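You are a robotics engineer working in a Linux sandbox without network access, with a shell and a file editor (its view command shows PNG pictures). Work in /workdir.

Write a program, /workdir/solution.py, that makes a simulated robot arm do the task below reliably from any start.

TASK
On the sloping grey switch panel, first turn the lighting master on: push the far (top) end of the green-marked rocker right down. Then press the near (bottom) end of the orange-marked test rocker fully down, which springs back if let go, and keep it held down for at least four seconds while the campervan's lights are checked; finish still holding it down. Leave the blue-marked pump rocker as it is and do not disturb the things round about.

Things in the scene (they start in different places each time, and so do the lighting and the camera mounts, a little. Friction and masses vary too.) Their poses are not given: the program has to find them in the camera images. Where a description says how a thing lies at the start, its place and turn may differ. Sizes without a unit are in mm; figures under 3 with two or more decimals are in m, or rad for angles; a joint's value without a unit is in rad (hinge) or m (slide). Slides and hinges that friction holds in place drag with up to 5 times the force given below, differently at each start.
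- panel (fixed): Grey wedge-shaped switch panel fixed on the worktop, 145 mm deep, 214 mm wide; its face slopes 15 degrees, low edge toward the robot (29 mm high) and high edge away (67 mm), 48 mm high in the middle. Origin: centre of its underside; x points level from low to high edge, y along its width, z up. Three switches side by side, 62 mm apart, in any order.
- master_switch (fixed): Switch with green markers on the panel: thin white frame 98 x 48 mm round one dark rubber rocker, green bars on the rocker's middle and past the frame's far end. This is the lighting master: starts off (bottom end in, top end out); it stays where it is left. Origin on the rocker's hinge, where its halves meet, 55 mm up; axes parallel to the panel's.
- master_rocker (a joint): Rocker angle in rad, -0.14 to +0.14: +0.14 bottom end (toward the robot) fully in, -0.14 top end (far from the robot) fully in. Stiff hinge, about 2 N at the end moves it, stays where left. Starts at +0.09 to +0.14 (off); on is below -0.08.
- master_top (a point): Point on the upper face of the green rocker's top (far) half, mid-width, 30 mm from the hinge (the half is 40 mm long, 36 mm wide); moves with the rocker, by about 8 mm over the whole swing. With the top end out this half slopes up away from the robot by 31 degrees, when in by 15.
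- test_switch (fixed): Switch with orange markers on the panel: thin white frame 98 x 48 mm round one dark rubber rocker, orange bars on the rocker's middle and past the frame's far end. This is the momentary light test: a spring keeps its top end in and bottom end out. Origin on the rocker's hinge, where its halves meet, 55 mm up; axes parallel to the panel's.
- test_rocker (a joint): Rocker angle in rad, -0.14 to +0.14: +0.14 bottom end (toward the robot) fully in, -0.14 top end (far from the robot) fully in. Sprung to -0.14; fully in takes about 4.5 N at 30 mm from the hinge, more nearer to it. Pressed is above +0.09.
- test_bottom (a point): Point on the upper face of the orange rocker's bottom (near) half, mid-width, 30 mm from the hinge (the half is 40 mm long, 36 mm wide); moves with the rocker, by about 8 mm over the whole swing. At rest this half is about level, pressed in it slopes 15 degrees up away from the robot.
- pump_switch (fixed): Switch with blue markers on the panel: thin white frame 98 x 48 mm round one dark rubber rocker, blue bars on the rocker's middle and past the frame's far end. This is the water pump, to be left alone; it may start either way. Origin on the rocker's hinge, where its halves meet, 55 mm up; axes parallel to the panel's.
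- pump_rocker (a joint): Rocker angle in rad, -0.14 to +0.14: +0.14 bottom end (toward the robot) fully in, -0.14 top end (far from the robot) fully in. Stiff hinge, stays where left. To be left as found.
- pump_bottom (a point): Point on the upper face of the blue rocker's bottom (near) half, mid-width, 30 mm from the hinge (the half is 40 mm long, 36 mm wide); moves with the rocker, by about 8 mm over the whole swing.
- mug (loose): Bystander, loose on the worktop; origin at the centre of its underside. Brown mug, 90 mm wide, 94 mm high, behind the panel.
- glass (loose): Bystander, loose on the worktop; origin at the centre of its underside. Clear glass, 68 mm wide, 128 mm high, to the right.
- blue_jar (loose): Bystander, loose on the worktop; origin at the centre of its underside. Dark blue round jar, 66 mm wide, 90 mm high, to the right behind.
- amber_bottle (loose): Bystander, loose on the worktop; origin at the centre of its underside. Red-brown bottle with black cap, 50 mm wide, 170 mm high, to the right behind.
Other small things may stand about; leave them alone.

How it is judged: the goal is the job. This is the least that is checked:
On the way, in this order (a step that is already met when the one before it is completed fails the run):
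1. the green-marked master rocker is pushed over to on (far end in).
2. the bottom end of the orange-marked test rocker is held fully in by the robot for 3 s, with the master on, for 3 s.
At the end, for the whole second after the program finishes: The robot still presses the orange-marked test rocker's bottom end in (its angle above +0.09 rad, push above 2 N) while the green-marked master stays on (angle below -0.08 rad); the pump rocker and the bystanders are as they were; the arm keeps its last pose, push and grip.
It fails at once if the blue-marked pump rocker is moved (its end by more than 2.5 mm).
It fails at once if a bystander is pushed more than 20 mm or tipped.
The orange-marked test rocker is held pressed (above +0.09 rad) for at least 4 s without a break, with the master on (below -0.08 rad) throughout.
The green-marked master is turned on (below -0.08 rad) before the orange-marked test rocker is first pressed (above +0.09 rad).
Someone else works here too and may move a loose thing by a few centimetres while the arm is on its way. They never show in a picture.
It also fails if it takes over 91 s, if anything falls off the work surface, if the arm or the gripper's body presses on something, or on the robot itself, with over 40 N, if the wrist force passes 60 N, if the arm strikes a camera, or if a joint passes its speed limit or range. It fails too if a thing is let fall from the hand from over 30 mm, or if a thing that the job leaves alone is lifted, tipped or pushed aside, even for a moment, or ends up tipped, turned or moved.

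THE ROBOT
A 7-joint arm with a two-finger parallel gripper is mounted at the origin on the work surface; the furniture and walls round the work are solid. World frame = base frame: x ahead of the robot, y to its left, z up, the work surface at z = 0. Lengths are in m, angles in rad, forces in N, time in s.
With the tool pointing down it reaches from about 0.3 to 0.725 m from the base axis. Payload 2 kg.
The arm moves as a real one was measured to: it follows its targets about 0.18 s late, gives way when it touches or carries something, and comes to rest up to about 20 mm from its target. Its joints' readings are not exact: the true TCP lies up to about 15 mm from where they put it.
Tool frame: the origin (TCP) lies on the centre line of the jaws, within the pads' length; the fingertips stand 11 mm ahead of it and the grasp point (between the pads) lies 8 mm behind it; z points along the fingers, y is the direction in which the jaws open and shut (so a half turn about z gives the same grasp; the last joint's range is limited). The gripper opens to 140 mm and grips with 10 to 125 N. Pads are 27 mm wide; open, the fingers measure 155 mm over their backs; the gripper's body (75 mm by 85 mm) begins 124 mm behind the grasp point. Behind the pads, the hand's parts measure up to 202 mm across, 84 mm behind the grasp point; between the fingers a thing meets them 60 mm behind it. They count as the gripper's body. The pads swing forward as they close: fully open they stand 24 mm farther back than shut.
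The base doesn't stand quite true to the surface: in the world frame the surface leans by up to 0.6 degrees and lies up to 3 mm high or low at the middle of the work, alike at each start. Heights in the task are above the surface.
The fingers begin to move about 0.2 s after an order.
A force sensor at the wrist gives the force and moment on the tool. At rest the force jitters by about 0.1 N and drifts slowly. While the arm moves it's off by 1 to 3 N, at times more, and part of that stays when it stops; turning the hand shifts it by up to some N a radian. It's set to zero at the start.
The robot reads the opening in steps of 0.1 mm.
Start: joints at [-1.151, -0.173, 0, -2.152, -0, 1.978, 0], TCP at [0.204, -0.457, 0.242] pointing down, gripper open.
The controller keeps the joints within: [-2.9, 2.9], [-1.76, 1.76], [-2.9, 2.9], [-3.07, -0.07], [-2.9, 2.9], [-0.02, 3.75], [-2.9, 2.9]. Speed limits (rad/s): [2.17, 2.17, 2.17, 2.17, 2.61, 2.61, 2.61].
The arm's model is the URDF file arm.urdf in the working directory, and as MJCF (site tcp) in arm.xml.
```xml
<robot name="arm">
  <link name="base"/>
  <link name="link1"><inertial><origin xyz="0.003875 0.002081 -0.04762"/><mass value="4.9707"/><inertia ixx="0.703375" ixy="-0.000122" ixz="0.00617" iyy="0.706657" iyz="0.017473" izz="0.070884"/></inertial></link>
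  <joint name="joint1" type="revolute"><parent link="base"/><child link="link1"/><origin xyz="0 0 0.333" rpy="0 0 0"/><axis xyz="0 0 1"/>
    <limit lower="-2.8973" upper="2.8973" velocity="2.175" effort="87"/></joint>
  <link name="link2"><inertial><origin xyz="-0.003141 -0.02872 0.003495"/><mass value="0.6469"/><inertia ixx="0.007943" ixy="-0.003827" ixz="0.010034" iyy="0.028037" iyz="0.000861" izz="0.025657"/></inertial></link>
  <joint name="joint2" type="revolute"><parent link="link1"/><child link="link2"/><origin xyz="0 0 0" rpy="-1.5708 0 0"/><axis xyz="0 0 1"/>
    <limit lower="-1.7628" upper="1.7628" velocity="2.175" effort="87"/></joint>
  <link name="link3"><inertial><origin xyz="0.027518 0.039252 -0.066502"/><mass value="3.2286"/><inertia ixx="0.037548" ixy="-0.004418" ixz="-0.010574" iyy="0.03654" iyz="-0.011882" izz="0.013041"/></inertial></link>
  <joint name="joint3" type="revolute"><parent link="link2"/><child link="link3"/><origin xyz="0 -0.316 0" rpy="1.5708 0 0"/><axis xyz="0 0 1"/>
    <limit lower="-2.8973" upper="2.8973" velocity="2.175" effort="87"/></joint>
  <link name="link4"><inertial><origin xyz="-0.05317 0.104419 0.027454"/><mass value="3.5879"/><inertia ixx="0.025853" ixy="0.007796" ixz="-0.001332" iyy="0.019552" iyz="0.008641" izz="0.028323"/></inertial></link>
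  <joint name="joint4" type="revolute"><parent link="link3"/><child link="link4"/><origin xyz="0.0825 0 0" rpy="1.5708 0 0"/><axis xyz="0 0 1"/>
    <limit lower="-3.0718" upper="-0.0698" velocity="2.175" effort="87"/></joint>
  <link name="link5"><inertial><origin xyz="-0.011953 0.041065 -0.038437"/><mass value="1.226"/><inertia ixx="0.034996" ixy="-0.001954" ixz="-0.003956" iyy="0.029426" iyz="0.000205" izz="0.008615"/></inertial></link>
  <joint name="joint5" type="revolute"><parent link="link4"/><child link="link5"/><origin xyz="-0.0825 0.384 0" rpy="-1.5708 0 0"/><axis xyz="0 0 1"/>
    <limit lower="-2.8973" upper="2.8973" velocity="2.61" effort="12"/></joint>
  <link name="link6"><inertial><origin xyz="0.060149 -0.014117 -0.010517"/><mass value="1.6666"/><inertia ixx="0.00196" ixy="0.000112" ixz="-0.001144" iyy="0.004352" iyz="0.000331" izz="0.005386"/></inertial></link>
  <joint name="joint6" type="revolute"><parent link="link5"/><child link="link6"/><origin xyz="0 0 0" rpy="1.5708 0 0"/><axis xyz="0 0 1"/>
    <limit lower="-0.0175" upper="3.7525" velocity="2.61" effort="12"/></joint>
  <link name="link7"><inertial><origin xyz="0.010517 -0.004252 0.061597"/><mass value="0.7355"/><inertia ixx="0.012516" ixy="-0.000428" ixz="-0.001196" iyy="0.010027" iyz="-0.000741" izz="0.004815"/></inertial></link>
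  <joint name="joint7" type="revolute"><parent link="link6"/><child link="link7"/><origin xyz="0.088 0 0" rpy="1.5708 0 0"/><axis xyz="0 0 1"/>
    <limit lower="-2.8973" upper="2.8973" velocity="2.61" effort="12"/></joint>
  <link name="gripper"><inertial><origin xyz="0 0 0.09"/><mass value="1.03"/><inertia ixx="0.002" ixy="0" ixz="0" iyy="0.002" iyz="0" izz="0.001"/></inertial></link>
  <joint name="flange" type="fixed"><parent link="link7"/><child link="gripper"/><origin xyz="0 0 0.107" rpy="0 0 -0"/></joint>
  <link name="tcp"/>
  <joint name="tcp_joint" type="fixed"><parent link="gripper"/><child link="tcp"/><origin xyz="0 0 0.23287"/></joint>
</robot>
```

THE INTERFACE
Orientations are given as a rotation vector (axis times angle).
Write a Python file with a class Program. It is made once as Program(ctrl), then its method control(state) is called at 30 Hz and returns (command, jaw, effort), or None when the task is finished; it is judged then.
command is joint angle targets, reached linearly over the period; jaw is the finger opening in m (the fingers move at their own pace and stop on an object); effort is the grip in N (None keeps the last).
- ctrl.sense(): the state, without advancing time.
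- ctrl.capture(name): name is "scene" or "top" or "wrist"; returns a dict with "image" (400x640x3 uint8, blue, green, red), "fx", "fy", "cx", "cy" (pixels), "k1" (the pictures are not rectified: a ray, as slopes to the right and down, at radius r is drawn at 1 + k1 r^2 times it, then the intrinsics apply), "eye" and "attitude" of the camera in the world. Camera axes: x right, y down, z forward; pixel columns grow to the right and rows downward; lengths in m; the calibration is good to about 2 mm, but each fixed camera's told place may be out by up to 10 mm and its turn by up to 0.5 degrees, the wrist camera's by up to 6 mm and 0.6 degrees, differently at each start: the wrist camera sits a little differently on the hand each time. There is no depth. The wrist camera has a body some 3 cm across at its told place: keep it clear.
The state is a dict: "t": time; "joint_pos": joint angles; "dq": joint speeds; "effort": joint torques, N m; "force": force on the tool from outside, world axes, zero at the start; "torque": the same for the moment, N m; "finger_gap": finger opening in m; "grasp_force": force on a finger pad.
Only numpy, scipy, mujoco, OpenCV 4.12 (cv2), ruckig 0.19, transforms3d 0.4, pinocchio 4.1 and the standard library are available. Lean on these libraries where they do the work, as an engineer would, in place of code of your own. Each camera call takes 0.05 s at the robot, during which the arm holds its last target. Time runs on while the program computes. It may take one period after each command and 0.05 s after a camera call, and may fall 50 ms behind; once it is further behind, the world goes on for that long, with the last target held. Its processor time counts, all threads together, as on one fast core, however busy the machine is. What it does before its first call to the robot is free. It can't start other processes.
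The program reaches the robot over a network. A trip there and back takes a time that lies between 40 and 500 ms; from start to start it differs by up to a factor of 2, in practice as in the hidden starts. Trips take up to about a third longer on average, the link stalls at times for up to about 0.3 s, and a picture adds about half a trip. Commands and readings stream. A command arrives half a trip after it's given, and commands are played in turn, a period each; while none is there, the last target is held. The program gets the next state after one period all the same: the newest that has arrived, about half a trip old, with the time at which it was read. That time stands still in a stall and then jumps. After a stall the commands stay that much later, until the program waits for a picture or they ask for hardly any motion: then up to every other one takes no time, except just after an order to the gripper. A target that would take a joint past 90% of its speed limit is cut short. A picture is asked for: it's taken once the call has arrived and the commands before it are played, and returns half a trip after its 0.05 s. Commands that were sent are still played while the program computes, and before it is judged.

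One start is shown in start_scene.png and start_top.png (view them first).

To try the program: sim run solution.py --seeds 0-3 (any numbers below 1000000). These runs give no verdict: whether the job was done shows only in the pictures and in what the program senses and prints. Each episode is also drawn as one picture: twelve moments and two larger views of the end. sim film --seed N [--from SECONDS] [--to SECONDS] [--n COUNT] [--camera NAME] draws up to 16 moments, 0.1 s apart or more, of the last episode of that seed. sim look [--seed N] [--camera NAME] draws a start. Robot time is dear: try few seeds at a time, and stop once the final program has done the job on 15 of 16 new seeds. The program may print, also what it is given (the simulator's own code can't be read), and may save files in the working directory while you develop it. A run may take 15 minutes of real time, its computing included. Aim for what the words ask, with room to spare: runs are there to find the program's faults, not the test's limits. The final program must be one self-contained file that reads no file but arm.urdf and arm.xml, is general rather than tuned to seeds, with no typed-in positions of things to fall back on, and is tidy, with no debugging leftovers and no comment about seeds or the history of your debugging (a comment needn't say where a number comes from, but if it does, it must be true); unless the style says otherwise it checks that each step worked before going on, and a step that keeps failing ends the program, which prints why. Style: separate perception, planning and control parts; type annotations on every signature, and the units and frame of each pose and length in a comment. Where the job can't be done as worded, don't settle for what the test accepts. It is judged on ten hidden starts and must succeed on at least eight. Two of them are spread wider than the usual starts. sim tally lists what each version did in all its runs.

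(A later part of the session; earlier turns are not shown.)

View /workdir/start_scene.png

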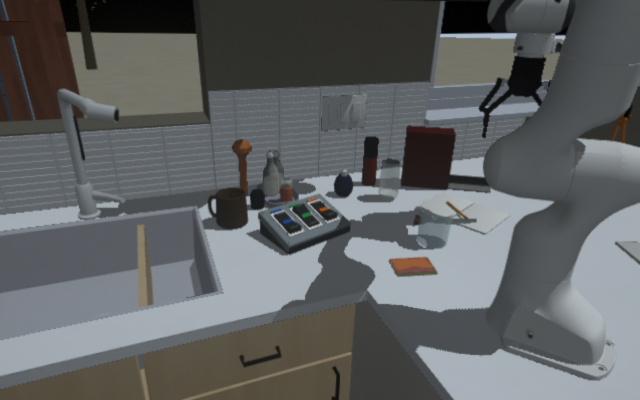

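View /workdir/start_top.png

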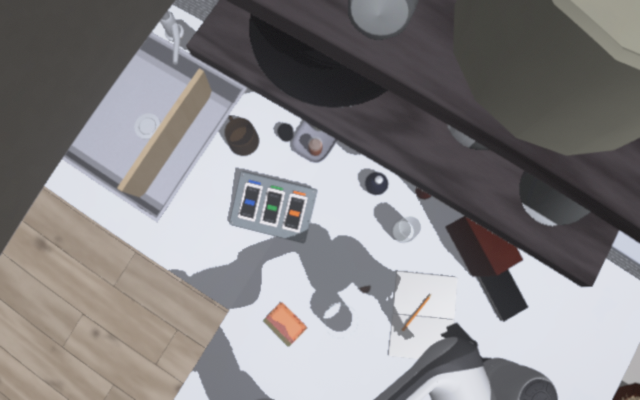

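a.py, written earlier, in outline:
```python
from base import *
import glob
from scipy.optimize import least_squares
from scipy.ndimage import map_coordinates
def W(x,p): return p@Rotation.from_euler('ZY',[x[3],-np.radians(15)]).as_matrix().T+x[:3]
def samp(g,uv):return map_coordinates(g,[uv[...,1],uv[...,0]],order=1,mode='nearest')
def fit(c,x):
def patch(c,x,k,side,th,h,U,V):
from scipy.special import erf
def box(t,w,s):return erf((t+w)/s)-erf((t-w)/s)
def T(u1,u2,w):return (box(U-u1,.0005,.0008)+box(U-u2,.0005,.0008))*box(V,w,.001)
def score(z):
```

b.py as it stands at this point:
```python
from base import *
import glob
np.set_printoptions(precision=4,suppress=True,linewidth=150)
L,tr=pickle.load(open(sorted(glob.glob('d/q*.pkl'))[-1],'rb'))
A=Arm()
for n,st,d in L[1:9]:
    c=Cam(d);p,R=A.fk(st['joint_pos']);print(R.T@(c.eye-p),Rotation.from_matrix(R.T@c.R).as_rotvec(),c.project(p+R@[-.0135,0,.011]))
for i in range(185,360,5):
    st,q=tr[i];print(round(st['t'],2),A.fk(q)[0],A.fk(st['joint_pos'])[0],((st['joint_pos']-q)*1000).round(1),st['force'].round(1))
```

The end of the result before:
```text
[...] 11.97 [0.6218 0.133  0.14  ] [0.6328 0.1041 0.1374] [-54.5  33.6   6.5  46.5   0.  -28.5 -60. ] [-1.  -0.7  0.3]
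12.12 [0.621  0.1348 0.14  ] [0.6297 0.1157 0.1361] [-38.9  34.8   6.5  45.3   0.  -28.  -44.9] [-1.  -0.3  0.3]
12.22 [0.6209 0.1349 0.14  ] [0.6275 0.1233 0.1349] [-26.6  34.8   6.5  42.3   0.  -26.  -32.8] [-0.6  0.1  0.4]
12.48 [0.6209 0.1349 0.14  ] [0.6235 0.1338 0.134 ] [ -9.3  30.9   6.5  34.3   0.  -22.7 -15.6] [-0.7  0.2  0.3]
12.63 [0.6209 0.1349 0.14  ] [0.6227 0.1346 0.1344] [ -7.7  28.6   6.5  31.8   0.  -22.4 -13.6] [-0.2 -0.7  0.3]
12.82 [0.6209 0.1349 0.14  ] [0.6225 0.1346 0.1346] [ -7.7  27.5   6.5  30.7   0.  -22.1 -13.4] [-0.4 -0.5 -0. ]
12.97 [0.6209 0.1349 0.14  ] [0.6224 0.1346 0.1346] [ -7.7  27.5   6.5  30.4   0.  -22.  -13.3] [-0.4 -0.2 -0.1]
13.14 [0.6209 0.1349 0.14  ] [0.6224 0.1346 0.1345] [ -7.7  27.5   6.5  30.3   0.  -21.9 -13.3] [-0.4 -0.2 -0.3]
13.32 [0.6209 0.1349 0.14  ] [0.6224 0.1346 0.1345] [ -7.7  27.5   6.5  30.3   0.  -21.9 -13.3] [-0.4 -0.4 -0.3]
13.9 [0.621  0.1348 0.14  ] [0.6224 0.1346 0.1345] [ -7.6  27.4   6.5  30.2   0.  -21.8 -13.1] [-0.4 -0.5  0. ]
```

```bash
cd /workdir; cat > solution.py <<'E'
"""Turn the green master rocker on, then press the orange test rocker and keep it held.

The top camera finds the panel. The wrist camera then measures the panel against the shut
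fingertips, and each rocker is pushed along the panel's normal under force control.

Units are m, rad, N and s, and pixels in pictures. Frames:
  world  the robot's base frame, as the joint readings give it
  tool   origin at the TCP, z along the fingers, y along the jaws' travel
  face   origin at the centre of the top of the middle switch's white frame;
         x up the slope, y along the panel's width, z out of the face
"""
from __future__ import annotations

import itertools
from collections import deque
from dataclasses import dataclass
from typing import Any, Generator, Iterator

import cv2
import mujoco
import numpy as np
import ruckig
from scipy.ndimage import map_coordinates
from scipy.optimize import least_squares
from scipy.spatial.transform import Rotation

Array = np.ndarray
State = dict[str, Any]
Steps = Generator[None, None, Any]  # a routine that yields once per control period

PERIOD = 1 / 30  # s

# The panel: lengths in m in the face frame, angles in rad.
FACE_SLOPE = np.radians(15)
FACE_HEIGHT = 0.050  # of the face frame's origin above the worktop
SWITCH_PITCH = 0.062
FRAME_HALF = np.array([0.049, 0.024])  # half length and half width of a white frame
ROCKER_HALF = np.array([0.042, 0.019])  # the same for the dark opening in it
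HINGE_HEIGHT = 0.005
ROCKER_LIMIT = 0.14  # also the angle of each half to the face with the rocker centred
RIB_SPAN = (0.033, 0.0375)  # distance from the hinge of the pale ribs at each rocker end
RIB_HALF_WIDTH = 0.012
RIB_HEIGHT = 0.001  # above the rocker's upper face
TOP, BOTTOM = 1, -1  # a rocker's ends, as signs of face x

# Mid-points of the two edges of the shut fingertips: m, tool frame.
TIP_SEEN = np.array([-0.0135, 0.0, 0.011])  # toward the wrist camera
TIP_PRESSING = np.array([0.0135, 0.0, 0.011])  # meets a face that rises away from the robot


class StepFailed(Exception):
    """A step did not work; the message says why."""


# ---------------------------------------------------------------- perception


class Picture:
    """A camera image with its lens model and its told pose (m, world frame)."""

    def __init__(self, shot: dict[str, Any]) -> None:
        self.colour = shot["image"].astype(np.float32)
        self.grey = self.colour.mean(axis=2)
        self.focal = np.array([shot["fx"], shot["fy"]])
        self.centre = np.array([shot["cx"], shot["cy"]])
        self.k1 = shot["k1"]
        self.eye = np.array(shot["eye"])
        self.axes = Rotation.from_rotvec(shot["attitude"]).as_matrix()

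    def project(self, points: Array) -> Array:
        """Pixels (column, row) of points (m, world frame)."""
        local = (points - self.eye) @ self.axes
        slope = local[..., :2] / local[..., 2:]
        bend = 1 + self.k1 * (slope**2).sum(axis=-1, keepdims=True)
        return slope * bend * self.focal + self.centre

    def ray(self, pixel: Array) -> Array:
        """Unit direction (world frame) in which a pixel looks."""
        drawn = ((pixel - self.centre) / self.focal).reshape(1, 1, 2)
        slope = cv2.undistortPoints(drawn, np.eye(3), np.array([self.k1, 0, 0, 0])).ravel()
        ray = self.axes @ np.append(slope, 1.0)
        return ray / np.linalg.norm(ray)


@dataclass(frozen=True)
class Panel:
    """Pose of the face frame: origin (m) and axes (columns), world frame."""

    origin: Array
    axes: Array

    @staticmethod
    def upright(origin: Array, yaw: float) -> Panel:
        """A panel on a level worktop; origin in m and yaw in rad, world frame."""
        return Panel(origin, Rotation.from_euler("ZY", [yaw, -FACE_SLOPE]).as_matrix())

    @property
    def yaw(self) -> float:
        """Heading of the panel's slope (rad, world frame)."""
        return float(np.arctan2(-self.axes[0, 1], self.axes[1, 1]))

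    @property
    def normal(self) -> Array:
        """Unit vector out of the face (world frame)."""
        return self.axes[:, 2]

    def to_world(self, points: Array) -> Array:
        """Points (m) from the face frame to the world frame."""
        return points @ self.axes.T + self.origin


@dataclass(frozen=True)
class Fingers:
    """The shut fingers as the wrist camera sees them."""

    hidden: Array  # image that is 1 where they may block the view
    tip: Array  # their pressing edge where the told camera pose puts it: m, tool frame


def sample(image: Array, pixels: Array) -> Array:
    """Interpolated values of a one-channel image at pixels (column, row)."""
    return map_coordinates(image, [pixels[..., 1], pixels[..., 0]], order=1, mode="nearest")


def local_contrast(image: Array) -> Array:
    """The image less its local mean."""
    return image - cv2.GaussianBlur(image, (0, 0), 4)


def switch_template(yaw: float, cell: float) -> Array:
    """The three switches seen from above, at a yaw (rad), in cells of the given size (m)."""
    size, fine = 2 * round(0.115 / cell) + 1, 3
    line = (np.arange(size * fine) - (size * fine - 1) / 2) * cell / fine
    x, y = np.meshgrid(line, line, indexing="ij")
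    along = np.abs(x * np.cos(yaw) + y * np.sin(yaw)) / np.cos(FACE_SLOPE)
    across = y * np.cos(yaw) - x * np.sin(yaw)
    across = np.abs(across - np.clip(np.round(across / SWITCH_PITCH), -1, 1) * SWITCH_PITCH)
    template = np.zeros(x.shape, np.float32)
    template[(along < FRAME_HALF[0]) & (across < FRAME_HALF[1])] = 0.6
    template[(along < ROCKER_HALF[0]) & (across < ROCKER_HALF[1])] = -1.0
    template[(along < 0.007) & (across < 0.015)] = -0.2  # the colour bar
    template = local_contrast(cv2.resize(template, (size, size), interpolation=cv2.INTER_AREA))
    return template / np.linalg.norm(template)


def find_panel(picture: Picture, centre: Array, reach: float, yaws: Array) -> Panel:
    """Match the switches within `reach` of `centre` (m, world frame), at `yaws` (rad)."""
    cell = 0.003  # m
    templates = [switch_template(yaw, cell) for yaw in yaws]
    margin = len(templates[0]) // 2
    count = round(reach / cell) + margin
    line = np.arange(-count, count + 1) * cell
    x, y = np.meshgrid(centre[0] + line, centre[1] + line, indexing="ij")
    grid = np.stack([x, y, np.full_like(x, FACE_HEIGHT)], axis=-1)
    plan = local_contrast(np.log(sample(picture.grey, picture.project(grid)) + 15))
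    energy = cv2.matchTemplate(plan**2, np.ones_like(templates[0]), cv2.TM_CCORR)
    scale = np.sqrt(energy + templates[0].size * 0.05**2)  # the floor rules out blank areas
    scores = np.array([cv2.matchTemplate(plan, t, cv2.TM_CCORR) / scale for t in templates])
    turn, row, column = np.unravel_index(scores.argmax(), scores.shape)
    if scores.max() < 0.28:
        raise StepFailed(f"the panel is not in the picture (match {scores.max():.2f})")
    return Panel.upright(grid[row + margin, column + margin], yaws[turn])


def frame_outlines() -> tuple[Array, Array]:
    """Points (m) on the white frames' outer edges, and their outward normals; face frame."""
    points, normals = [], []
    for slot, sign in itertools.product((-1, 0, 1), (-1, 1)):
        for along in np.linspace(-0.9, 0.9, 14) * FRAME_HALF[0]:
            points.append([along, slot * SWITCH_PITCH + sign * FRAME_HALF[1], 0.0])
            normals.append([0.0, sign, 0.0])
        for across in np.linspace(-0.8, 0.8, 8) * FRAME_HALF[1]:
            points.append([sign * FRAME_HALF[0], slot * SWITCH_PITCH + across, 0.0])
            normals.append([sign, 0.0, 0.0])
    return np.array(points), np.array(normals)


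def fit_edges(picture: Picture, hidden: Array, panel: Panel, search: float) -> tuple[Panel, Array]:
    """Fit the panel to the frame edges found within `search` (m) of where it puts them.

    Also returns the normals (face frame) of the edge points that agree with the fit.
    """
    points, normals = frame_outlines()
    offsets = np.arange(-search, search, 0.00025)[:, None]
    pixels = picture.project(panel.to_world(points[:, None] + normals[:, None] * offsets))
    profiles = sample(cv2.GaussianBlur(picture.grey, (0, 0), 0.7), pixels)
    drops = profiles[:, :-4] - profiles[:, 4:]
    rows, best = np.arange(len(points)), drops.argmax(axis=1)
    found = (
        (drops[rows, best] > 0.06 * profiles[rows, best])
        & (best > 0)
        & (best < drops.shape[1] - 1)
        & (sample(hidden, pixels).max(axis=1) == 0)
    )
    if found.sum() < 30:
        raise StepFailed("the switch frames cannot be made out")
    edges = pixels[rows, best + 2][found]
    outward = (pixels[:, -1] - pixels[:, 0])[found]
    outward /= np.linalg.norm(outward, axis=1, keepdims=True)
    level = Panel.upright(panel.origin, panel.yaw)

    def moved(change: Array) -> Panel:
        """The level panel shifted (m) and turned (rad) about its origin, world axes."""
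        turn = Rotation.from_rotvec(change[3:]).as_matrix()
        return Panel(level.origin + change[:3], turn @ level.axes)

    def misfit(change: Array) -> Array:
        """Distances to the edges in pixels, then a weak pull toward standing level."""
        drawn = picture.project(moved(change).to_world(points[found]))
        return np.append(((drawn - edges) * outward).sum(axis=1), 20 * change[3:5])

    fit = least_squares(
        misfit, np.zeros(6), loss="cauchy", f_scale=0.6, x_scale=[1, 1, 1, 10, 10, 10], max_nfev=20
    )
    return moved(fit.x), normals[found][np.abs(fit.fun[:-2]) < 0.8]


def measure_panel(picture: Picture, hidden: Array, panel: Panel) -> Panel:
    """Refine a panel pose that is right to within a few mm, from a wrist picture."""
    for search in (0.008, 0.004, 0.002):
        panel, agreeing = fit_edges(picture, hidden, panel, search)
    ends, sides = np.abs(agreeing[:, :2]).sum(axis=0)
    if ends < 10 or sides < 20:
        raise StepFailed("the switch frames do not fit the picture")
    return panel


def read_slots(picture: Picture, panel: Panel) -> dict[str, float]:
    """Face y (m) of the master, test and pump switches, from their rockers' colour bars."""
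    slots = np.array([-1, 0, 1]) * SWITCH_PITCH
    x, y = np.meshgrid(np.linspace(-0.003, 0.003, 5), np.linspace(-0.009, 0.009, 9))
    shares = []
    for slot in slots:
        bar = np.stack([x, y + slot, np.full_like(x, HINGE_HEIGHT)], axis=-1)
        pixels = picture.project(panel.to_world(bar))
        bgr = np.array([np.median(sample(picture.colour[..., c], pixels)) for c in range(3)])
        shares.append(bgr / max(bgr.sum(), 1.0))
    pump, master, test = picks = np.argmax(shares, axis=0)
    if len(set(picks)) < 3 or np.max(shares, axis=0).min() < 0.38:
        raise StepFailed("the switches' colours cannot be told apart")
    return {"master": slots[master], "test": slots[test], "pump": slots[pump]}


def rocker_points(slot: float, end: int, angle: float, radius: Array, across: Array) -> Array:
    """Points (m, face frame) on the upper face of one end of a rocker at an angle (rad).

    `slot` is the switch's face y; `radius` counts from the hinge, `across` from mid-width.
    """
    rise = ROCKER_LIMIT + end * angle
    return np.stack(
        [end * radius * np.cos(rise), slot + across, HINGE_HEIGHT + radius * np.sin(rise)], axis=-1
    )


def read_rocker(picture: Picture, panel: Panel, slot: float) -> float:
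    """Angle (rad) of the rocker at face y `slot` (m), in a picture taken from one side.

    From there the ribs at a raised end are seen shifted sideways.
    """
    line = np.linspace(-0.016, 0.016, 65)
    radius, across = np.meshgrid(np.linspace(*RIB_SPAN, 9), line, indexing="ij")
    ribs = np.tanh((RIB_HALF_WIDTH - np.abs(line)) / 0.001)
    angles = np.arange(-0.22, 0.221, 0.01)
    scores = np.zeros(len(angles))
    for (index, angle), end in itertools.product(enumerate(angles), (TOP, BOTTOM)):
        patch = rocker_points(slot, end, angle, radius, across) + [0.0, 0.0, RIB_HEIGHT]
        profile = sample(picture.grey, picture.project(panel.to_world(patch))).mean(axis=0)
        scores[index] += np.corrcoef(np.log(profile + 5), ribs)[0, 1] / 2
    if not scores.max() > 0.45:
        raise StepFailed("the rocker's ribs cannot be made out")
    return float(angles[scores.argmax()])


def find_fingers(pictures: list[Picture], tcp: Array, tool_axes: Array) -> Fingers:
    """Find the shut fingers: they stay dark in all wrist pictures while the background moves.

    `tcp` (m) and `tool_axes` are the tool's pose in the world frame at the first picture.
    Measuring the tip in the picture cancels the error in the camera's told mount.
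    """
    first = pictures[0]
    brightest = np.max([cv2.medianBlur(picture.grey, 3) for picture in pictures], axis=0)
    expected = tcp + tool_axes @ TIP_SEEN
    column, row = first.project(expected).round().astype(int)
    left, top = column - 35, row - 25
    window = brightest[top : row + 35, left : column + 35]
    dark, light = np.percentile(window, [5, 85])
    threshold = dark + 0.35 * (light - dark)
    _, labels = cv2.connectedComponents((window < threshold).astype(np.uint8))
    rows, columns = np.nonzero(labels == np.bincount(labels[-1], minlength=2)[1:].argmax() + 1)
    edge = rows.min(initial=len(window))
    columns = columns[(rows > edge) & (rows <= edge + 3)]
    if edge == 0 or not 15 <= len(columns) / 3 <= 27:
        raise StepFailed("the fingertips cannot be made out")
    pixel = np.array([left + columns.mean(), top + edge - 0.5])
    seen = first.eye + first.ray(pixel) * np.linalg.norm(expected - first.eye)
    silhouette = (brightest < threshold).astype(np.uint8)
    silhouette[: top + edge] = 0
    hidden = cv2.dilate(silhouette, np.ones((7, 7), np.uint8)).astype(np.float32)
    return Fingers(hidden, TIP_PRESSING + tool_axes.T @ (seen - expected))


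# ------------------------------------------------------------------ planning

SEARCH_REACH = 0.40  # m, searched to each side of the point under the top camera
PRESS_RADIUS = 0.030  # m from the hinge
STANDOFF = 0.015  # m above a raised rocker end, along the face's normal
VIEW_AHEAD = 0.055  # m of face x: the fingers stand beyond the switches and do not hide them
VIEW_ASIDE = 0.10  # m of face y from a rocker whose angle is to be read
FIRST_VIEW_HEIGHT = 0.14  # m above the face frame's origin; the tips clear the bystanders
SIDE_VIEW_HEIGHT = 0.09  # m above the face frame's origin


class Kinematics:
    """Forward and inverse kinematics of a point fixed in the tool."""

    def __init__(self) -> None:
        self.model = mujoco.MjModel.from_xml_path("arm.xml")
        self.data = mujoco.MjData(self.model)

    def forward(self, joints: Array) -> tuple[Array, Array]:
        """The TCP (m) and the tool's axes, world frame."""
        self.data.qpos[:] = joints
        mujoco.mj_kinematics(self.model, self.data)
        tcp = self.data.site("tcp")
        return tcp.xpos.copy(), tcp.xmat.reshape(3, 3).copy()

    def inverse(self, tcp: Array, axes: Array, joints: Array) -> Array:
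        """Joints near the given ones for a TCP (m) and tool axes in the world frame."""
        joints, jacobian = joints.copy(), np.zeros((6, 7))
        free = [0, 1, 3, 4, 5, 6]  # the third joint stays put and keeps the elbow up
        low, high = self.model.jnt_range.T
        for _ in range(15):
            at, turned = self.forward(joints)
            error = np.append(tcp - at, Rotation.from_matrix(axes @ turned.T).as_rotvec())
            if np.abs(error).max() < 1e-5 and np.all((joints > low + 0.05) & (joints < high - 0.05)):
                return joints
            mujoco.mj_comPos(self.model, self.data)
            mujoco.mj_jacSite(self.model, self.data, jacobian[:3], jacobian[3:], 0)
            joints[free] += np.linalg.solve(jacobian[:, free], error)
        raise StepFailed(f"the point {tcp.round(3)} is out of reach")


def pointing_down(yaw: float) -> Array:
    """Axes (world frame) of a tool that points down with its x axis at a heading (rad)."""
    return Rotation.from_euler("ZX", [yaw, np.pi]).as_matrix()


def straight_path(start: Array, goal: Array, speed: float) -> Iterator[Array]:
    """Poses (x, y, z in m and yaw in rad, world frame), one a period; top speed in m/s."""
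    request, path = ruckig.InputParameter(4), ruckig.Trajectory(4)
    request.current_position, request.target_position = start.tolist(), goal.tolist()
    request.max_velocity = [speed] * 3 + [0.8]
    request.max_acceleration = [0.4] * 3 + [1.5]
    request.max_jerk = [2.0] * 3 + [8.0]
    request.synchronization = ruckig.Synchronization.Phase
    ruckig.Ruckig(4).calculate(request, path)
    for time in np.arange(PERIOD, path.duration, PERIOD):
        yield np.array(path.at_time(time)[0])
    yield goal


def view_point(panel: Panel, across: float, height: float) -> Array:
    """Tip position (m, world frame) for a look at the panel from face y `across` (m)."""
    point = panel.to_world(np.array([VIEW_AHEAD, across, 0.0]))
    return np.append(point[:2], panel.origin[2] + height)


def press_point(panel: Panel, slot: float, end: int) -> Array:
    """Where the tip is (m, world frame) with that end of a rocker fully in."""
    point = rocker_points(slot, end, -end * ROCKER_LIMIT, np.array(PRESS_RADIUS), np.array(0.0))
    return panel.to_world(point)


def hover_point(panel: Panel, slot: float, end: int) -> Array:
    """Where the tip starts a press from (m, world frame)."""
    stroke = PRESS_RADIUS * np.sin(2 * ROCKER_LIMIT)
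    return press_point(panel, slot, end) + panel.normal * (stroke + STANDOFF)


# ------------------------------------------------------------------- control

GRIP = 30.0  # N
TRAVEL_SPEED = 0.25  # m/s
NEAR_SPEED = 0.10  # m/s
PRESS_SPEED = 0.012  # m/s
FORCE_GAIN = 0.0010  # m/s per N
POSITION_GAIN = 0.8  # 1/s; low because of the network delay
MAX_TRIM = 0.025  # m
COLLISION_FORCE = 15.0  # N, in free motion
OVERLOAD_FORCE = 40.0  # N, while pressing


class Arm:
    """Moves and presses with the fingertips' pressing edge, the tool pointing down."""

    def __init__(self, kinematics: Kinematics, state: State) -> None:
        self.kinematics = kinematics
        self.state = state
        self.forces: deque[Array] = deque([np.array(state["force"])], maxlen=5)
        self.force_zero = np.zeros(3)  # N, world frame
        self.joints = np.array(state["joint_pos"])  # the targets being sent
        self.tip_offset = TIP_PRESSING  # m, tool frame
        axes = kinematics.forward(self.joints)[1]
        self.yaw = float(np.arctan2(axes[1, 0], axes[0, 0]))  # rad, world frame
        self.aim = self.tip()  # the commanded tip: m, world frame

    def update(self, state: State) -> None:
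        """Take in the newest readings."""
        self.state = state
        self.forces.append(np.array(state["force"]))

    @property
    def time(self) -> float:
        """Time of the newest readings (s)."""
        return self.state["t"]

    def tip(self) -> Array:
        """The measured tip (m, world frame)."""
        tcp, axes = self.kinematics.forward(self.state["joint_pos"])
        return tcp + axes @ self.tip_offset

    def force(self) -> Array:
        """Smoothed force on the tool (N, world frame)."""
        return np.mean(self.forces, axis=0) - self.force_zero

    def command(self, aim: Array, yaw: float) -> None:
        """Set the joint targets for a tip position (m) and yaw (rad), world frame."""
        axes = pointing_down(yaw)
        self.joints = self.kinematics.inverse(aim - axes @ self.tip_offset, axes, self.joints)
        self.aim, self.yaw = aim, yaw

    def wait(self, duration: float) -> Steps:
        """Keep the targets for a time (s)."""
        for _ in range(round(duration / PERIOD)):
            yield

    def come_to_rest(self) -> Steps:
        """Wait for the commands under way to be played and for the tip to stand still."""
        yield from self.wait(0.4)
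        start = self.time
        since, anchor = start, self.tip()
        while self.time - since < 0.3 and self.time - start < 2.5:
            yield
            if np.linalg.norm(self.tip() - anchor) > 0.0005:
                since, anchor = self.time, self.tip()

    def move(self, goal: Array, yaw: float, speed: float) -> Steps:
        """Go straight to a tip position (m) and yaw (rad) in the world frame, and stop."""
        limit = COLLISION_FORCE + np.linalg.norm(self.force())
        for pose in straight_path(np.append(self.aim, self.yaw), np.append(goal, yaw), speed):
            if np.linalg.norm(self.force()) > limit:
                raise StepFailed("the hand ran into something")
            self.command(pose[:3], pose[3])
            yield
        yield from self.come_to_rest()

    def line_up(self, point: Array, normal: Array) -> Steps:
        """Trim out friction and sag until the tip is on the line through `point` (m, world)."""
        for _ in range(3):
            error = point - self.tip()
            error -= normal * min(error @ normal, 0.0)  # being too high does no harm
            if np.linalg.norm(error) < 0.002:
                return
            yield from self.move(self.aim + error, self.yaw, NEAR_SPEED)

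    def push_step(self, point: Array, normal: Array, force: float) -> None:
        """One period of pushing with a force (N) along -normal, through `point` (m, world)."""
        error = point - self.tip()
        if error @ normal > 0.015:
            raise StepFailed("the fingertips went past the rocker without meeting it")
        if np.linalg.norm(self.force()) > OVERLOAD_FORCE:
            raise StepFailed("the force on the fingertips is too high")
        sideways = error - normal * (error @ normal)
        inward = np.clip(FORCE_GAIN * (force - self.force() @ normal), -PRESS_SPEED, PRESS_SPEED)
        offset = self.aim + (POSITION_GAIN * sideways - inward * normal) * PERIOD - point
        trim = offset - normal * (offset @ normal)
        excess = trim * max(0.0, 1 - MAX_TRIM / max(np.linalg.norm(trim), 1e-9))
        self.command(point + offset - excess, self.yaw)

    def press(self, point: Array, normal: Array, force: float) -> Steps:
        """From rest above `point` (m, world frame), push until a force (N) is nearly reached."""
        self.force_zero = np.mean(self.forces, axis=0)
        deadline = self.time + 15.0
        while self.force() @ normal < 0.85 * force:
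            if self.time > deadline:
                raise StepFailed("the pressing force was not reached")
            self.push_step(point, normal, force)
            yield
        yield from self.come_to_rest()

    def back_off(self, hover: Array, normal: Array) -> Steps:
        """Let go along the normal and rise to a little above `hover` (m, world frame)."""
        yield from self.move(hover + 0.010 * normal, self.yaw, NEAR_SPEED / 2)


# ------------------------------------------------------------------ the task

MASTER_FORCES = (19.0, 26.0)  # N, per try; the stiffest hinge takes about 13 N at 30 mm
TEST_FORCE = 12.0  # N; the spring takes about 4.5 N
MASTER_ON = -0.09  # rad
HOLD_TIME = 5.5  # s


class Program:
    """Runs the steps of the job in turn, checking each."""

    def __init__(self, ctrl: Any) -> None:
        cv2.setNumThreads(1)
        kinematics = Kinematics()
        self.ctrl = ctrl
        self.arm = Arm(kinematics, ctrl.sense())
        self.panel: Panel
        self.fingers: Fingers
        self.slots: dict[str, float]  # face y (m) of each switch
        self.steps = self.job()

    def control(self, state: State) -> tuple[Array, float, float] | None:
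        """Advance by one period; the jaws stay shut throughout."""
        self.arm.update(state)
        try:
            next(self.steps)
        except StopIteration:
            return None
        except StepFailed as failure:
            print(f"Gave up: {failure}.")
            return None
        return self.arm.joints, 0.0, GRIP

    def job(self) -> Steps:
        """The whole task."""
        yield from self.survey()
        yield from self.turn_master_on()
        yield from self.hold_test()
        print("The master is on and the test rocker is being held down.")

    def look(self, camera: str) -> Picture:
        """Take a picture."""
        return Picture(self.ctrl.capture(camera))

    def survey(self) -> Steps:
        """Find the panel from above, then measure it and the fingertips with the wrist camera."""
        arm = self.arm
        yield
        top = self.look("top")
        rough = find_panel(top, top.eye, SEARCH_REACH, np.radians(np.arange(-60, 61, 4)))
        deadline = arm.time + 5.0
        while arm.state["finger_gap"] > 0.001:
            if arm.time > deadline:
                raise StepFailed("the jaws did not shut")
            yield
        yield from arm.wait(0.2)
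        tool_pose = arm.kinematics.forward(arm.state["joint_pos"])
        pictures = [self.look("wrist")]
        yield from arm.move(view_point(rough, 0.0, FIRST_VIEW_HEIGHT), rough.yaw, TRAVEL_SPEED)
        pictures.append(self.look("wrist"))
        self.fingers = find_fingers(pictures, *tool_pose)
        arm.tip_offset = self.fingers.tip
        yaws = rough.yaw + np.radians(np.arange(-8, 9, 2))
        rough = find_panel(pictures[-1], rough.origin, 0.06, yaws)
        self.panel = measure_panel(pictures[-1], self.fingers.hidden, rough)
        self.slots = read_slots(pictures[-1], self.panel)

    def remeasure(self) -> Picture:
        """Update the panel's pose from the present viewpoint."""
        picture = self.look("wrist")
        self.panel = measure_panel(picture, self.fingers.hidden, self.panel)
        return picture

    def approach(self, switch: str, end: int) -> Steps:
        """Bring the tip to rest just above one end of a rocker."""
        slot = self.slots[switch]
        above = hover_point(self.panel, slot, end) + 0.010 * self.panel.normal
        yield from self.arm.move(above, self.panel.yaw, NEAR_SPEED)
        self.remeasure()
        yield from self.arm.line_up(hover_point(self.panel, slot, end), self.panel.normal)

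    def turn_master_on(self) -> Steps:
        """Push the master's top end in, then look from the side to see that it is on."""
        arm, slot = self.arm, self.slots["master"]
        aside = slot + np.sign(self.slots["test"] - slot) * VIEW_ASIDE
        for force in MASTER_FORCES:
            yield from self.approach("master", TOP)
            yield from arm.press(press_point(self.panel, slot, TOP), self.panel.normal, force)
            yield from arm.back_off(hover_point(self.panel, slot, TOP), self.panel.normal)
            yield from arm.move(view_point(self.panel, aside, SIDE_VIEW_HEIGHT), arm.yaw, NEAR_SPEED)
            picture = self.remeasure()
            angle = read_rocker(picture, self.panel, slot)
            print(f"The master rocker is seen at {angle:+.2f} rad.")
            if angle < MASTER_ON:
                return
        raise StepFailed("the master rocker did not go over")

    def hold_test(self) -> Steps:
        """Push the test rocker's bottom end in and keep it there."""
        yield from self.approach("test", BOTTOM)
        point = press_point(self.panel, self.slots["test"], BOTTOM)
        yield from self.arm.press(point, self.panel.normal, TEST_FORCE)
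        yield from self.arm.wait(HOLD_TIME)
E
cat > hooks.txt <<'E'

import pickle, time as _t
_P=Program
class Program(_P):
    def __init__(s,ctrl):
        s.pics=[];s.tr=[];super().__init__(ctrl)
    def look(s,c):
        d=s.ctrl.capture(c);s.pics.append((c,s.arm.state,d));return Picture(d)
    def control(s,st):
        r=super().control(st)
        g=s.steps;names=[]
        while g is not None and hasattr(g,'gi_code'): names.append(g.gi_code.co_name);g=g.gi_yieldfrom
        s.tr.append(dict(st=st,aim=s.arm.aim,tip=s.arm.tip(),f=s.arm.force(),ph='/'.join(names[1:]),pan=(s.panel.origin,s.panel.axes) if hasattr(s,'panel') else None))
        if r is None:
            f=f'd/r{int(_t.time()*10)%10000000:07d}.pkl';print(f)
            s.look('wrist');s.look('scene')
            pickle.dump(dict(pics=s.pics,tr=s.tr,slots=getattr(s,'slots',None),tip=s.arm.tip_offset),open(f,'wb'))
        return r
E
cat > b.py <<'E'
from solution import *
import pickle,glob,time
np.set_printoptions(precision=4,suppress=True,linewidth=150)
L,tr=pickle.load(open(sorted(glob.glob('d/q*.pkl'))[-1],'rb'))
top=Picture(L[0][2]);t=time.time();r=find_panel(top,top.eye,.4,np.radians(np.arange(-60,61,4)));print(r.origin,r.yaw,time.time()-t)
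P=[Picture(l[2]) for l in L[2:9]]
F=find_fingers([P[0],P[4]],*Kinematics().forward(L[2][1]['joint_pos']));print(F.tip)
p=find_panel(P[0],r.origin,.06,r.yaw+np.radians(np.arange(-8,9,2)))
for i,c in enumerate(P):
    t=time.time();p=measure_panel(c,F.hidden,p);print(p.origin,Rotation.from_matrix(p.axes).as_euler('ZYX',True),len(fit_edges(c,F.hidden,p,.002)[1]),time.time()-t)
    if i<4:print(read_slots(c,p),[round(read_rocker(c,p,s),2) for s in(-.062,0,.062)])
E
python3 b.py
```

```text
[0.5908 0.0472 0.05  ] 0.34906585039886584 0.46615052223205566
[ 0.016  -0.0015  0.0103]
[0.6    0.0431 0.0609] [ 22.4703 -15.7749  -1.6171] 119 0.0415806770324707
{'master': np.float64(0.0), 'test': np.float64(-0.062), 'pump': np.float64(0.062)} [-0.13, 0.17, 0.12]
[0.5994 0.0438 0.0607] [ 22.6037 -16.0233  -1.8488] 122 0.038324594497680664
{'master': np.float64(0.0), 'test': np.float64(-0.062), 'pump': np.float64(0.062)} [-0.11, 0.09, 0.1]
[0.6011 0.0449 0.0619] [ 22.7002 -16.7317  -1.756 ] 124 0.046155691146850586
{'master': np.float64(0.0), 'test': np.float64(-0.062), 'pump': np.float64(0.062)} [-0.15, 0.09, 0.12]
[0.5972 0.0424 0.0591] [ 22.5203 -15.9097  -1.4221] 123 0.044556379318237305
{'master': np.float64(0.0), 'test': np.float64(-0.062), 'pump': np.float64(0.062)} [-0.06, 0.09, 0.1]
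[0.5967 0.0454 0.06  ] [ 22.7351 -16.0603  -1.4868] 75 0.05191802978515625
[0.5998 0.0477 0.0632] [ 22.6872 -16.2229  -1.1645] 74 0.0430140495300293
[0.5989 0.0453 0.061 ] [ 22.6508 -15.7148  -1.7079] 109 0.043930768966674805
```

```bash
cd /workdir; cat > show.py <<'E'
from solution import *
import pickle,sys,glob
np.set_printoptions(precision=1,suppress=True,linewidth=170,floatmode='fixed')
f=sorted(glob.glob('d/r*.pkl'))[-int(sys.argv[1])];D=pickle.load(open(f,'rb'));print(f,D['slots'],D['tip']*1000)
last=None
for i,r in enumerate(D['tr']):
    if r['pan'] is None: continue
    o,A=r['pan'];s=D['slots']['master' if 'master' in r['ph'] else 'test']
    if r['ph']!=last or ('press' in r['ph'] and i%8==0) or i%30==0:
        print(f"{r['st']['t']:.2f}",r['ph'][-32:].ljust(32),((r['aim']-o)@A-[0,s,0])*1000,((r['tip']-o)@A-[0,s,0])*1000,r['f']@A,r['st']['finger_gap'])
    last=r['ph']
im=[p[2]['image'] for p in D['pics'][2:]]
if len(im)%2: im.append(im[0]*0)
cv2.imwrite('m.png',np.vstack([np.hstack(im[i:i+2]) for i in range(0,len(im),2)]))
E
cat solution.py hooks.txt > dev.py; sim run dev.py --seeds 1; python3 show.py 1
```

View /workdir/m.png

```text
seed 1: ran (37.45 s, 0.62 s of it while the program computed)
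  peaks (forces smoothed over 0.04 s; joint_speed as a share of its limit): {'wrist_N': 17.2, 'joint_speed': 0.32}
  printed:
    The master rocker is seen at -0.14 rad.
    The master is on and the test rocker is being held down.
    d/r2188494.pkl
seed 1 drawn, picture: /workdir/pics/film_3_1.png
1 run
d/r2188494.pkl {'master': np.float64(0.062), 'test': np.float64(-0.062), 'pump': np.float64(0.0)} [16.6  3.9  9.8]
5.21 turn_master_on/approach/move     [ 76.7 -38.6 116.5] [ 73.3 -41.1 114.9] [0.5 0.6 0.2] 0.0
6.53 turn_master_on/approach/move     [36.4 -5.3 49.0] [ 55.3 -24.0  85.3] [ 0.5  0.7 -0.1] 0.0
6.93 /approach/move/come_to_rest/wait [30.0 -0.0 38.3] [33.9 -7.1 50.2] [ 0.2  0.8 -0.4] 0.0
7.33 er_on/approach/move/come_to_rest [30.0 -0.0 38.3] [25.6 -1.0 38.0] [ 0.1  0.5 -0.2] 0.0
7.53 er_on/approach/move/come_to_rest [30.0 -0.0 38.3] [25.9 -1.0 38.0] [0.2 0.5 0.1] 0.0
7.67 _master_on/approach/line_up/move [28.1 -3.5 38.4] [24.0 -4.5 38.0] [0.1 0.6 0.1] 0.0
8.46 h/line_up/move/come_to_rest/wait [34.1  1.0 38.4] [24.1 -4.5 38.0] [0.3 0.4 0.3] 0.0
8.86 proach/line_up/move/come_to_rest [34.1  1.0 38.4] [25.9  0.1 38.3] [ 0.4  0.8 -0.1] 0.0
9.17 _master_on/approach/line_up/move [34.1  1.0 38.4] [26.0  0.2 38.4] [0.2 0.7 0.1] 0.0
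9.57 h/line_up/move/come_to_rest/wait [38.1  0.8 38.4] [26.1  0.2 38.4] [0.3 0.7 0.1] 0.0
9.86 h/line_up/move/come_to_rest/wait [38.1  0.8 38.4] [29.8 -0.2 39.2] [0.3 0.6 0.2] 0.0
9.96 proach/line_up/move/come_to_rest [38.1  0.8 38.4] [30.6 -0.3 39.1] [ 0.1  0.6 -0.1] 0.0
10.26 turn_master_on/press             [38.1  0.8 38.0] [30.6 -0.3 38.6] [0.0 0.0 0.0] 0.0
10.39 turn_master_on/press             [38.0  0.8 36.4] [30.6 -0.3 38.6] [ 0.0 -0.0 -0.1] 0.0
10.67 turn_master_on/press             [37.9  0.9 33.2] [30.5 -0.3 38.5] [ 0.1 -0.1 -0.0] 0.0
10.86 turn_master_on/press             [37.9  0.9 30.8] [29.6 -0.2 37.1] [0.2 0.2 0.0] 0.0
10.93 turn_master_on/press             [37.9  1.0 30.0] [29.4 -0.2 36.4] [0.3 0.2 0.0] 0.0
11.19 turn_master_on/press             [38.1  1.0 26.8] [29.2 -0.2 33.0] [0.2 0.2 0.0] 0.0
11.47 turn_master_on/press             [38.2  1.0 23.6] [29.3 -0.2 29.7] [0.3 0.0 0.1] 0.0
11.72 turn_master_on/press             [38.4  1.1 20.4] [29.5 -0.2 26.7] [-0.1 -0.0  0.1] 0.0
11.86 turn_master_on/press             [38.4  1.1 18.8] [29.6 -0.2 25.1] [-0.0 -0.0  0.1] 0.0
11.99 turn_master_on/press             [38.5  1.1 17.2] [29.6 -0.2 23.5] [ 0.2 -0.2  0.2] 0.0
12.25 turn_master_on/press             [38.5  1.2 14.0] [29.8 -0.1 20.4] [0.2 0.1 0.2] 0.0
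12.52 turn_master_on/press             [38.6  1.2 10.8] [29.9 -0.1 17.3] [0.1 0.1 0.7] 0.0
12.79 turn_master_on/press             [38.6  1.2  7.6] [29.9 -0.0 14.0] [-0.1  0.4  0.6] 0.0
12.84 turn_master_on/press             [38.6  1.2  6.8] [30.0 -0.0 13.4] [-0.0  0.3  0.4] 0.0
13.06 turn_master_on/press             [38.6  1.2  4.4] [30.1 -0.0 12.9] [-0.7  0.2  3.1] -0.0
13.32 turn_master_on/press             [38.5  1.2  1.2] [30.0 -0.0 12.8] [-0.5  0.2  4.4] -0.0
13.59 turn_master_on/press             [38.5  1.2 -2.0] [30.1 -0.0 12.6] [-0.5  0.1  6.7] -0.0
13.86 turn_master_on/press             [38.5  1.2 -5.0] [30.1 -0.0 12.3] [-0.7  0.2  8.0] -0.0
14.12 turn_master_on/press             [38.4  1.2 -7.9] [30.6 -0.0  9.8] [-0.6  0.3  8.2] -0.0
14.39 turn_master_on/press             [ 38.3   1.2 -10.8] [30.8  0.0  6.6] [-0.8  0.3  8.3] -0.0
14.65 turn_master_on/press             [ 38.1   1.2 -13.4] [31.0  0.0  5.2] [-1.5  0.5 11.0] -0.0
14.86 turn_master_on/press             [ 37.9   1.2 -14.9] [30.9  0.0  5.1] [-1.5  0.5 11.5] -0.0
14.93 turn_master_on/press             [ 37.9   1.2 -15.4] [30.9  0.0  5.1] [-1.4  0.5 11.9] -0.0
15.18 turn_master_on/press             [ 37.7   1.2 -17.2] [30.9  0.0  5.0] [-1.1  0.4 13.0] -0.0
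15.47 turn_master_on/press             [ 37.5   1.2 -18.6] [30.9  0.0  4.9] [-1.2  0.4 14.2] -0.0
15.72 turn_master_on/press             [ 37.3   1.2 -19.7] [30.9  0.0  4.9] [-1.4  0.3 15.1] -0.0
15.86 turn_master_on/press             [ 37.2   1.2 -20.2] [30.9  0.0  4.9] [-1.5  0.4 15.5] -0.0
15.99 turn_master_on/press             [ 37.1   1.2 -20.6] [30.9  0.0  4.8] [-1.6  0.4 16.0] -0.0
16.06 aster_on/press/come_to_rest/wait [ 37.1   1.2 -20.7] [30.9  0.0  4.8] [-1.7  0.4 16.2] -0.0
16.26 aster_on/press/come_to_rest/wait [ 37.1   1.2 -20.7] [30.9  0.0  4.8] [-1.7  0.4 16.7] -0.0
16.47 urn_master_on/press/come_to_rest [ 37.1   1.2 -20.7] [30.9  0.0  4.8] [-1.7  0.4 17.1] -0.0
16.52 urn_master_on/press/come_to_rest [ 37.1   1.2 -20.7] [30.9  0.0  4.8] [-1.7  0.3 17.1] -0.0
16.77 turn_master_on/back_off/move     [ 37.1   1.2 -20.7] [30.9  0.0  4.8] [-1.8  0.4 17.2] -0.0
16.87 turn_master_on/back_off/move     [ 37.0   1.2 -19.9] [30.9  0.0  4.8] [-1.8  0.4 17.2] -0.0
17.86 turn_master_on/back_off/move     [30.8  0.1 31.8] [31.4 -0.0  5.8] [-1.7  0.7  2.8] -0.0
18.20 /back_off/move/come_to_rest/wait [30.0 -0.0 38.3] [37.1 -0.5 16.9] [ 0.4 -0.1 -0.1] -0.0
18.59 er_on/back_off/move/come_to_rest [30.0 -0.0 38.3] [36.7 -0.4 31.2] [-0.0  0.2  0.5] -0.0
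18.87 er_on/back_off/move/come_to_rest [30.0 -0.0 38.3] [35.2 -0.3 30.7] [ 0.2 -0.2 -0.2] -0.0
19.12 turn_master_on/move              [30.0 -0.0 38.3] [35.2 -0.3 30.7] [ 0.2 -0.2 -0.1] -0.0
19.86 turn_master_on/move              [ 57.7 -61.6  58.2] [36.9 -9.2 33.3] [-0.3  0.4 -0.5] -0.0
20.49 master_on/move/come_to_rest/wait [  75.6 -101.4   71.0] [ 66.2 -81.9  64.9] [ 0.2  0.0 -0.2] -0.0
20.85 master_on/move/come_to_rest/wait [  75.6 -101.4   71.0] [ 75.2 -99.9  68.1] [ 0.1 -0.4  0.3] -0.0
20.89 turn_master_on/move/come_to_rest [  75.6 -101.4   71.0] [ 75.3 -99.9  67.8] [-0.0 -0.4  0.1] 0.0
21.32 hold_test/approach/move          [79.4 26.2 72.1] [78.8 27.8 68.4] [ 0.2 -0.1 -0.1] -0.0
22.21 hold_test/approach/move          [36.1 15.8 58.7] [78.6 27.7 68.3] [0.3 0.2 0.2] -0.0
23.02 /approach/move/come_to_rest/wait [-30.0   0.0  38.3] [-10.7   5.8  36.6] [0.5 0.3 0.4] -0.0
23.21 /approach/move/come_to_rest/wait [-30.0   0.0  38.3] [-27.6   2.8  32.6] [-0.3  0.0 -0.4] 0.0
23.39 _test/approach/move/come_to_rest [-30.0   0.0  38.3] [-31.5   2.8  32.6] [-0.3  0.0  0.2] -0.0
23.91 hold_test/press                  [-28.5  -3.9  36.7] [-29.4  -1.3  32.3] [0.0 0.0 0.0] -0.0
24.42 hold_test/press                  [-28.6  -3.7  34.7] [-29.4  -1.3  32.3] [-0.1  0.0 -0.0] -0.0
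24.56 hold_test/press                  [-28.7  -3.6  33.1] [-29.4  -1.3  32.3] [-0.0  0.1 -0.1] -0.0
24.68 hold_test/press                  [-28.7  -3.4  31.5] [-29.4  -1.3  32.1] [ 0.0  0.0 -0.2] -0.0
24.95 hold_test/press                  [-28.8  -3.2  28.3] [-30.0  -1.2  31.0] [-0.1 -0.1  0.0] -0.0
25.22 hold_test/press                  [-28.7  -2.9  25.1] [-30.8  -1.0  29.7] [ 0.2 -0.0  0.1] 0.0
25.48 hold_test/press                  [-28.5  -2.7  22.0] [-31.3  -0.9  28.5] [-0.1  0.0  0.2] -0.0
25.56 hold_test/press                  [-28.4  -2.7  21.2] [-31.3  -1.0  27.8] [-0.1 -0.1  0.1] -0.0
25.75 hold_test/press                  [-28.2  -2.5  18.8] [-31.5  -1.1  25.6] [ 0.1 -0.2 -0.1] -0.0
26.01 hold_test/press                  [-27.8  -2.2  15.6] [-31.8  -1.3  22.4] [-0.0 -0.1  0.0] -0.0
26.28 hold_test/press                  [-27.4  -1.9  12.4] [-32.0  -1.6  19.1] [-0.2 -0.1 -0.2] -0.0
26.56 hold_test/press                  [-27.0  -1.6   9.2] [-32.3  -1.8  16.0] [-0.3 -0.3 -0.1] -0.0
26.82 hold_test/press                  [-26.4  -1.2   6.3] [-32.6  -1.8  14.5] [-0.5 -0.2  1.8] -0.0
27.08 hold_test/press                  [-25.8  -0.8   3.6] [-33.0  -1.7  12.4] [-0.8 -0.3  2.3] 0.0
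27.33 hold_test/press                  [-25.1  -0.5   1.1] [-33.4  -1.6  10.4] [-1.0 -0.8  2.6] 0.0
27.56 hold_test/press                  [-24.6  -0.2  -0.7] [-33.5  -1.6   8.8] [-1.2 -0.8  3.1] 0.0
27.61 hold_test/press                  [-24.4  -0.1  -1.3] [-33.6  -1.5   8.5] [-1.2 -0.9  3.3] 0.0
27.88 hold_test/press                  [-23.6   0.2  -3.5] [-33.7  -1.5   6.6] [-1.3 -1.0  4.0] 0.0
28.15 hold_test/press                  [-22.8   0.5  -5.4] [-33.7  -1.4   5.6] [-1.3 -1.3  6.0] 0.0
28.43 hold_test/press                  [-22.1   0.8  -6.9] [-33.6  -1.4   5.5] [-1.6 -1.6  6.7] 0.0
28.54 hold_test/press                  [-21.7   1.0  -7.6] [-33.6  -1.4   5.5] [-2.0 -1.7  7.6] 0.0
28.68 hold_test/press                  [-21.3   1.1  -8.1] [-33.6  -1.4   5.4] [-2.2 -1.7  8.1] 0.0
28.95 hold_test/press                  [-20.5   1.4  -8.9] [-33.6  -1.4   5.3] [-2.7 -1.7  9.4] 0.0
29.18 old_test/press/come_to_rest/wait [-20.0   1.6  -9.4] [-33.5  -1.4   5.2] [-3.0 -1.7 10.3] 0.0
29.22 old_test/press/come_to_rest/wait [-20.0   1.6  -9.4] [-33.5  -1.4   5.2] [-3.1 -1.7 10.4] 0.0
29.48 old_test/press/come_to_rest/wait [-20.0   1.6  -9.4] [-33.5  -1.4   5.2] [-3.6 -1.8 11.2] 0.0
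29.56 old_test/press/come_to_rest/wait [-20.0   1.6  -9.4] [-33.5  -1.4   5.2] [-3.6 -1.8 11.3] 0.0
29.58 hold_test/press/come_to_rest     [-20.0   1.6  -9.4] [-33.5  -1.4   5.2] [-3.7 -1.8 11.4] 0.0
29.75 hold_test/press/come_to_rest     [-20.0   1.6  -9.4] [-33.5  -1.4   5.2] [-3.6 -1.8 11.5] 0.0
29.89 hold_test/wait                   [-20.0   1.6  -9.4] [-33.5  -1.4   5.2] [-3.6 -1.8 11.5] 0.0
30.55 hold_test/wait                   [-20.0   1.6  -9.4] [-33.5  -1.4   5.2] [-3.6 -1.8 11.4] 0.0
31.55 hold_test/wait                   [-20.0   1.6  -9.4] [-33.5  -1.4   5.2] [-3.7 -1.8 11.4] 0.0
32.55 hold_test/wait                   [-20.0   1.6  -9.4] [-33.5  -1.4   5.2] [-3.7 -1.7 11.5] 0.0
33.55 hold_test/wait                   [-20.0   1.6  -9.4] [-33.5  -1.4   5.2] [-3.7 -1.8 11.5] 0.0
34.56 hold_test/wait                   [-20.0   1.6  -9.4] [-33.5  -1.4   5.2] [-3.9 -1.8 11.6] 0.0
35.39                                  [-20.0   1.6  -9.4] [-33.5  -1.4   5.2] [-3.8 -1.8 11.5] 0.0
```

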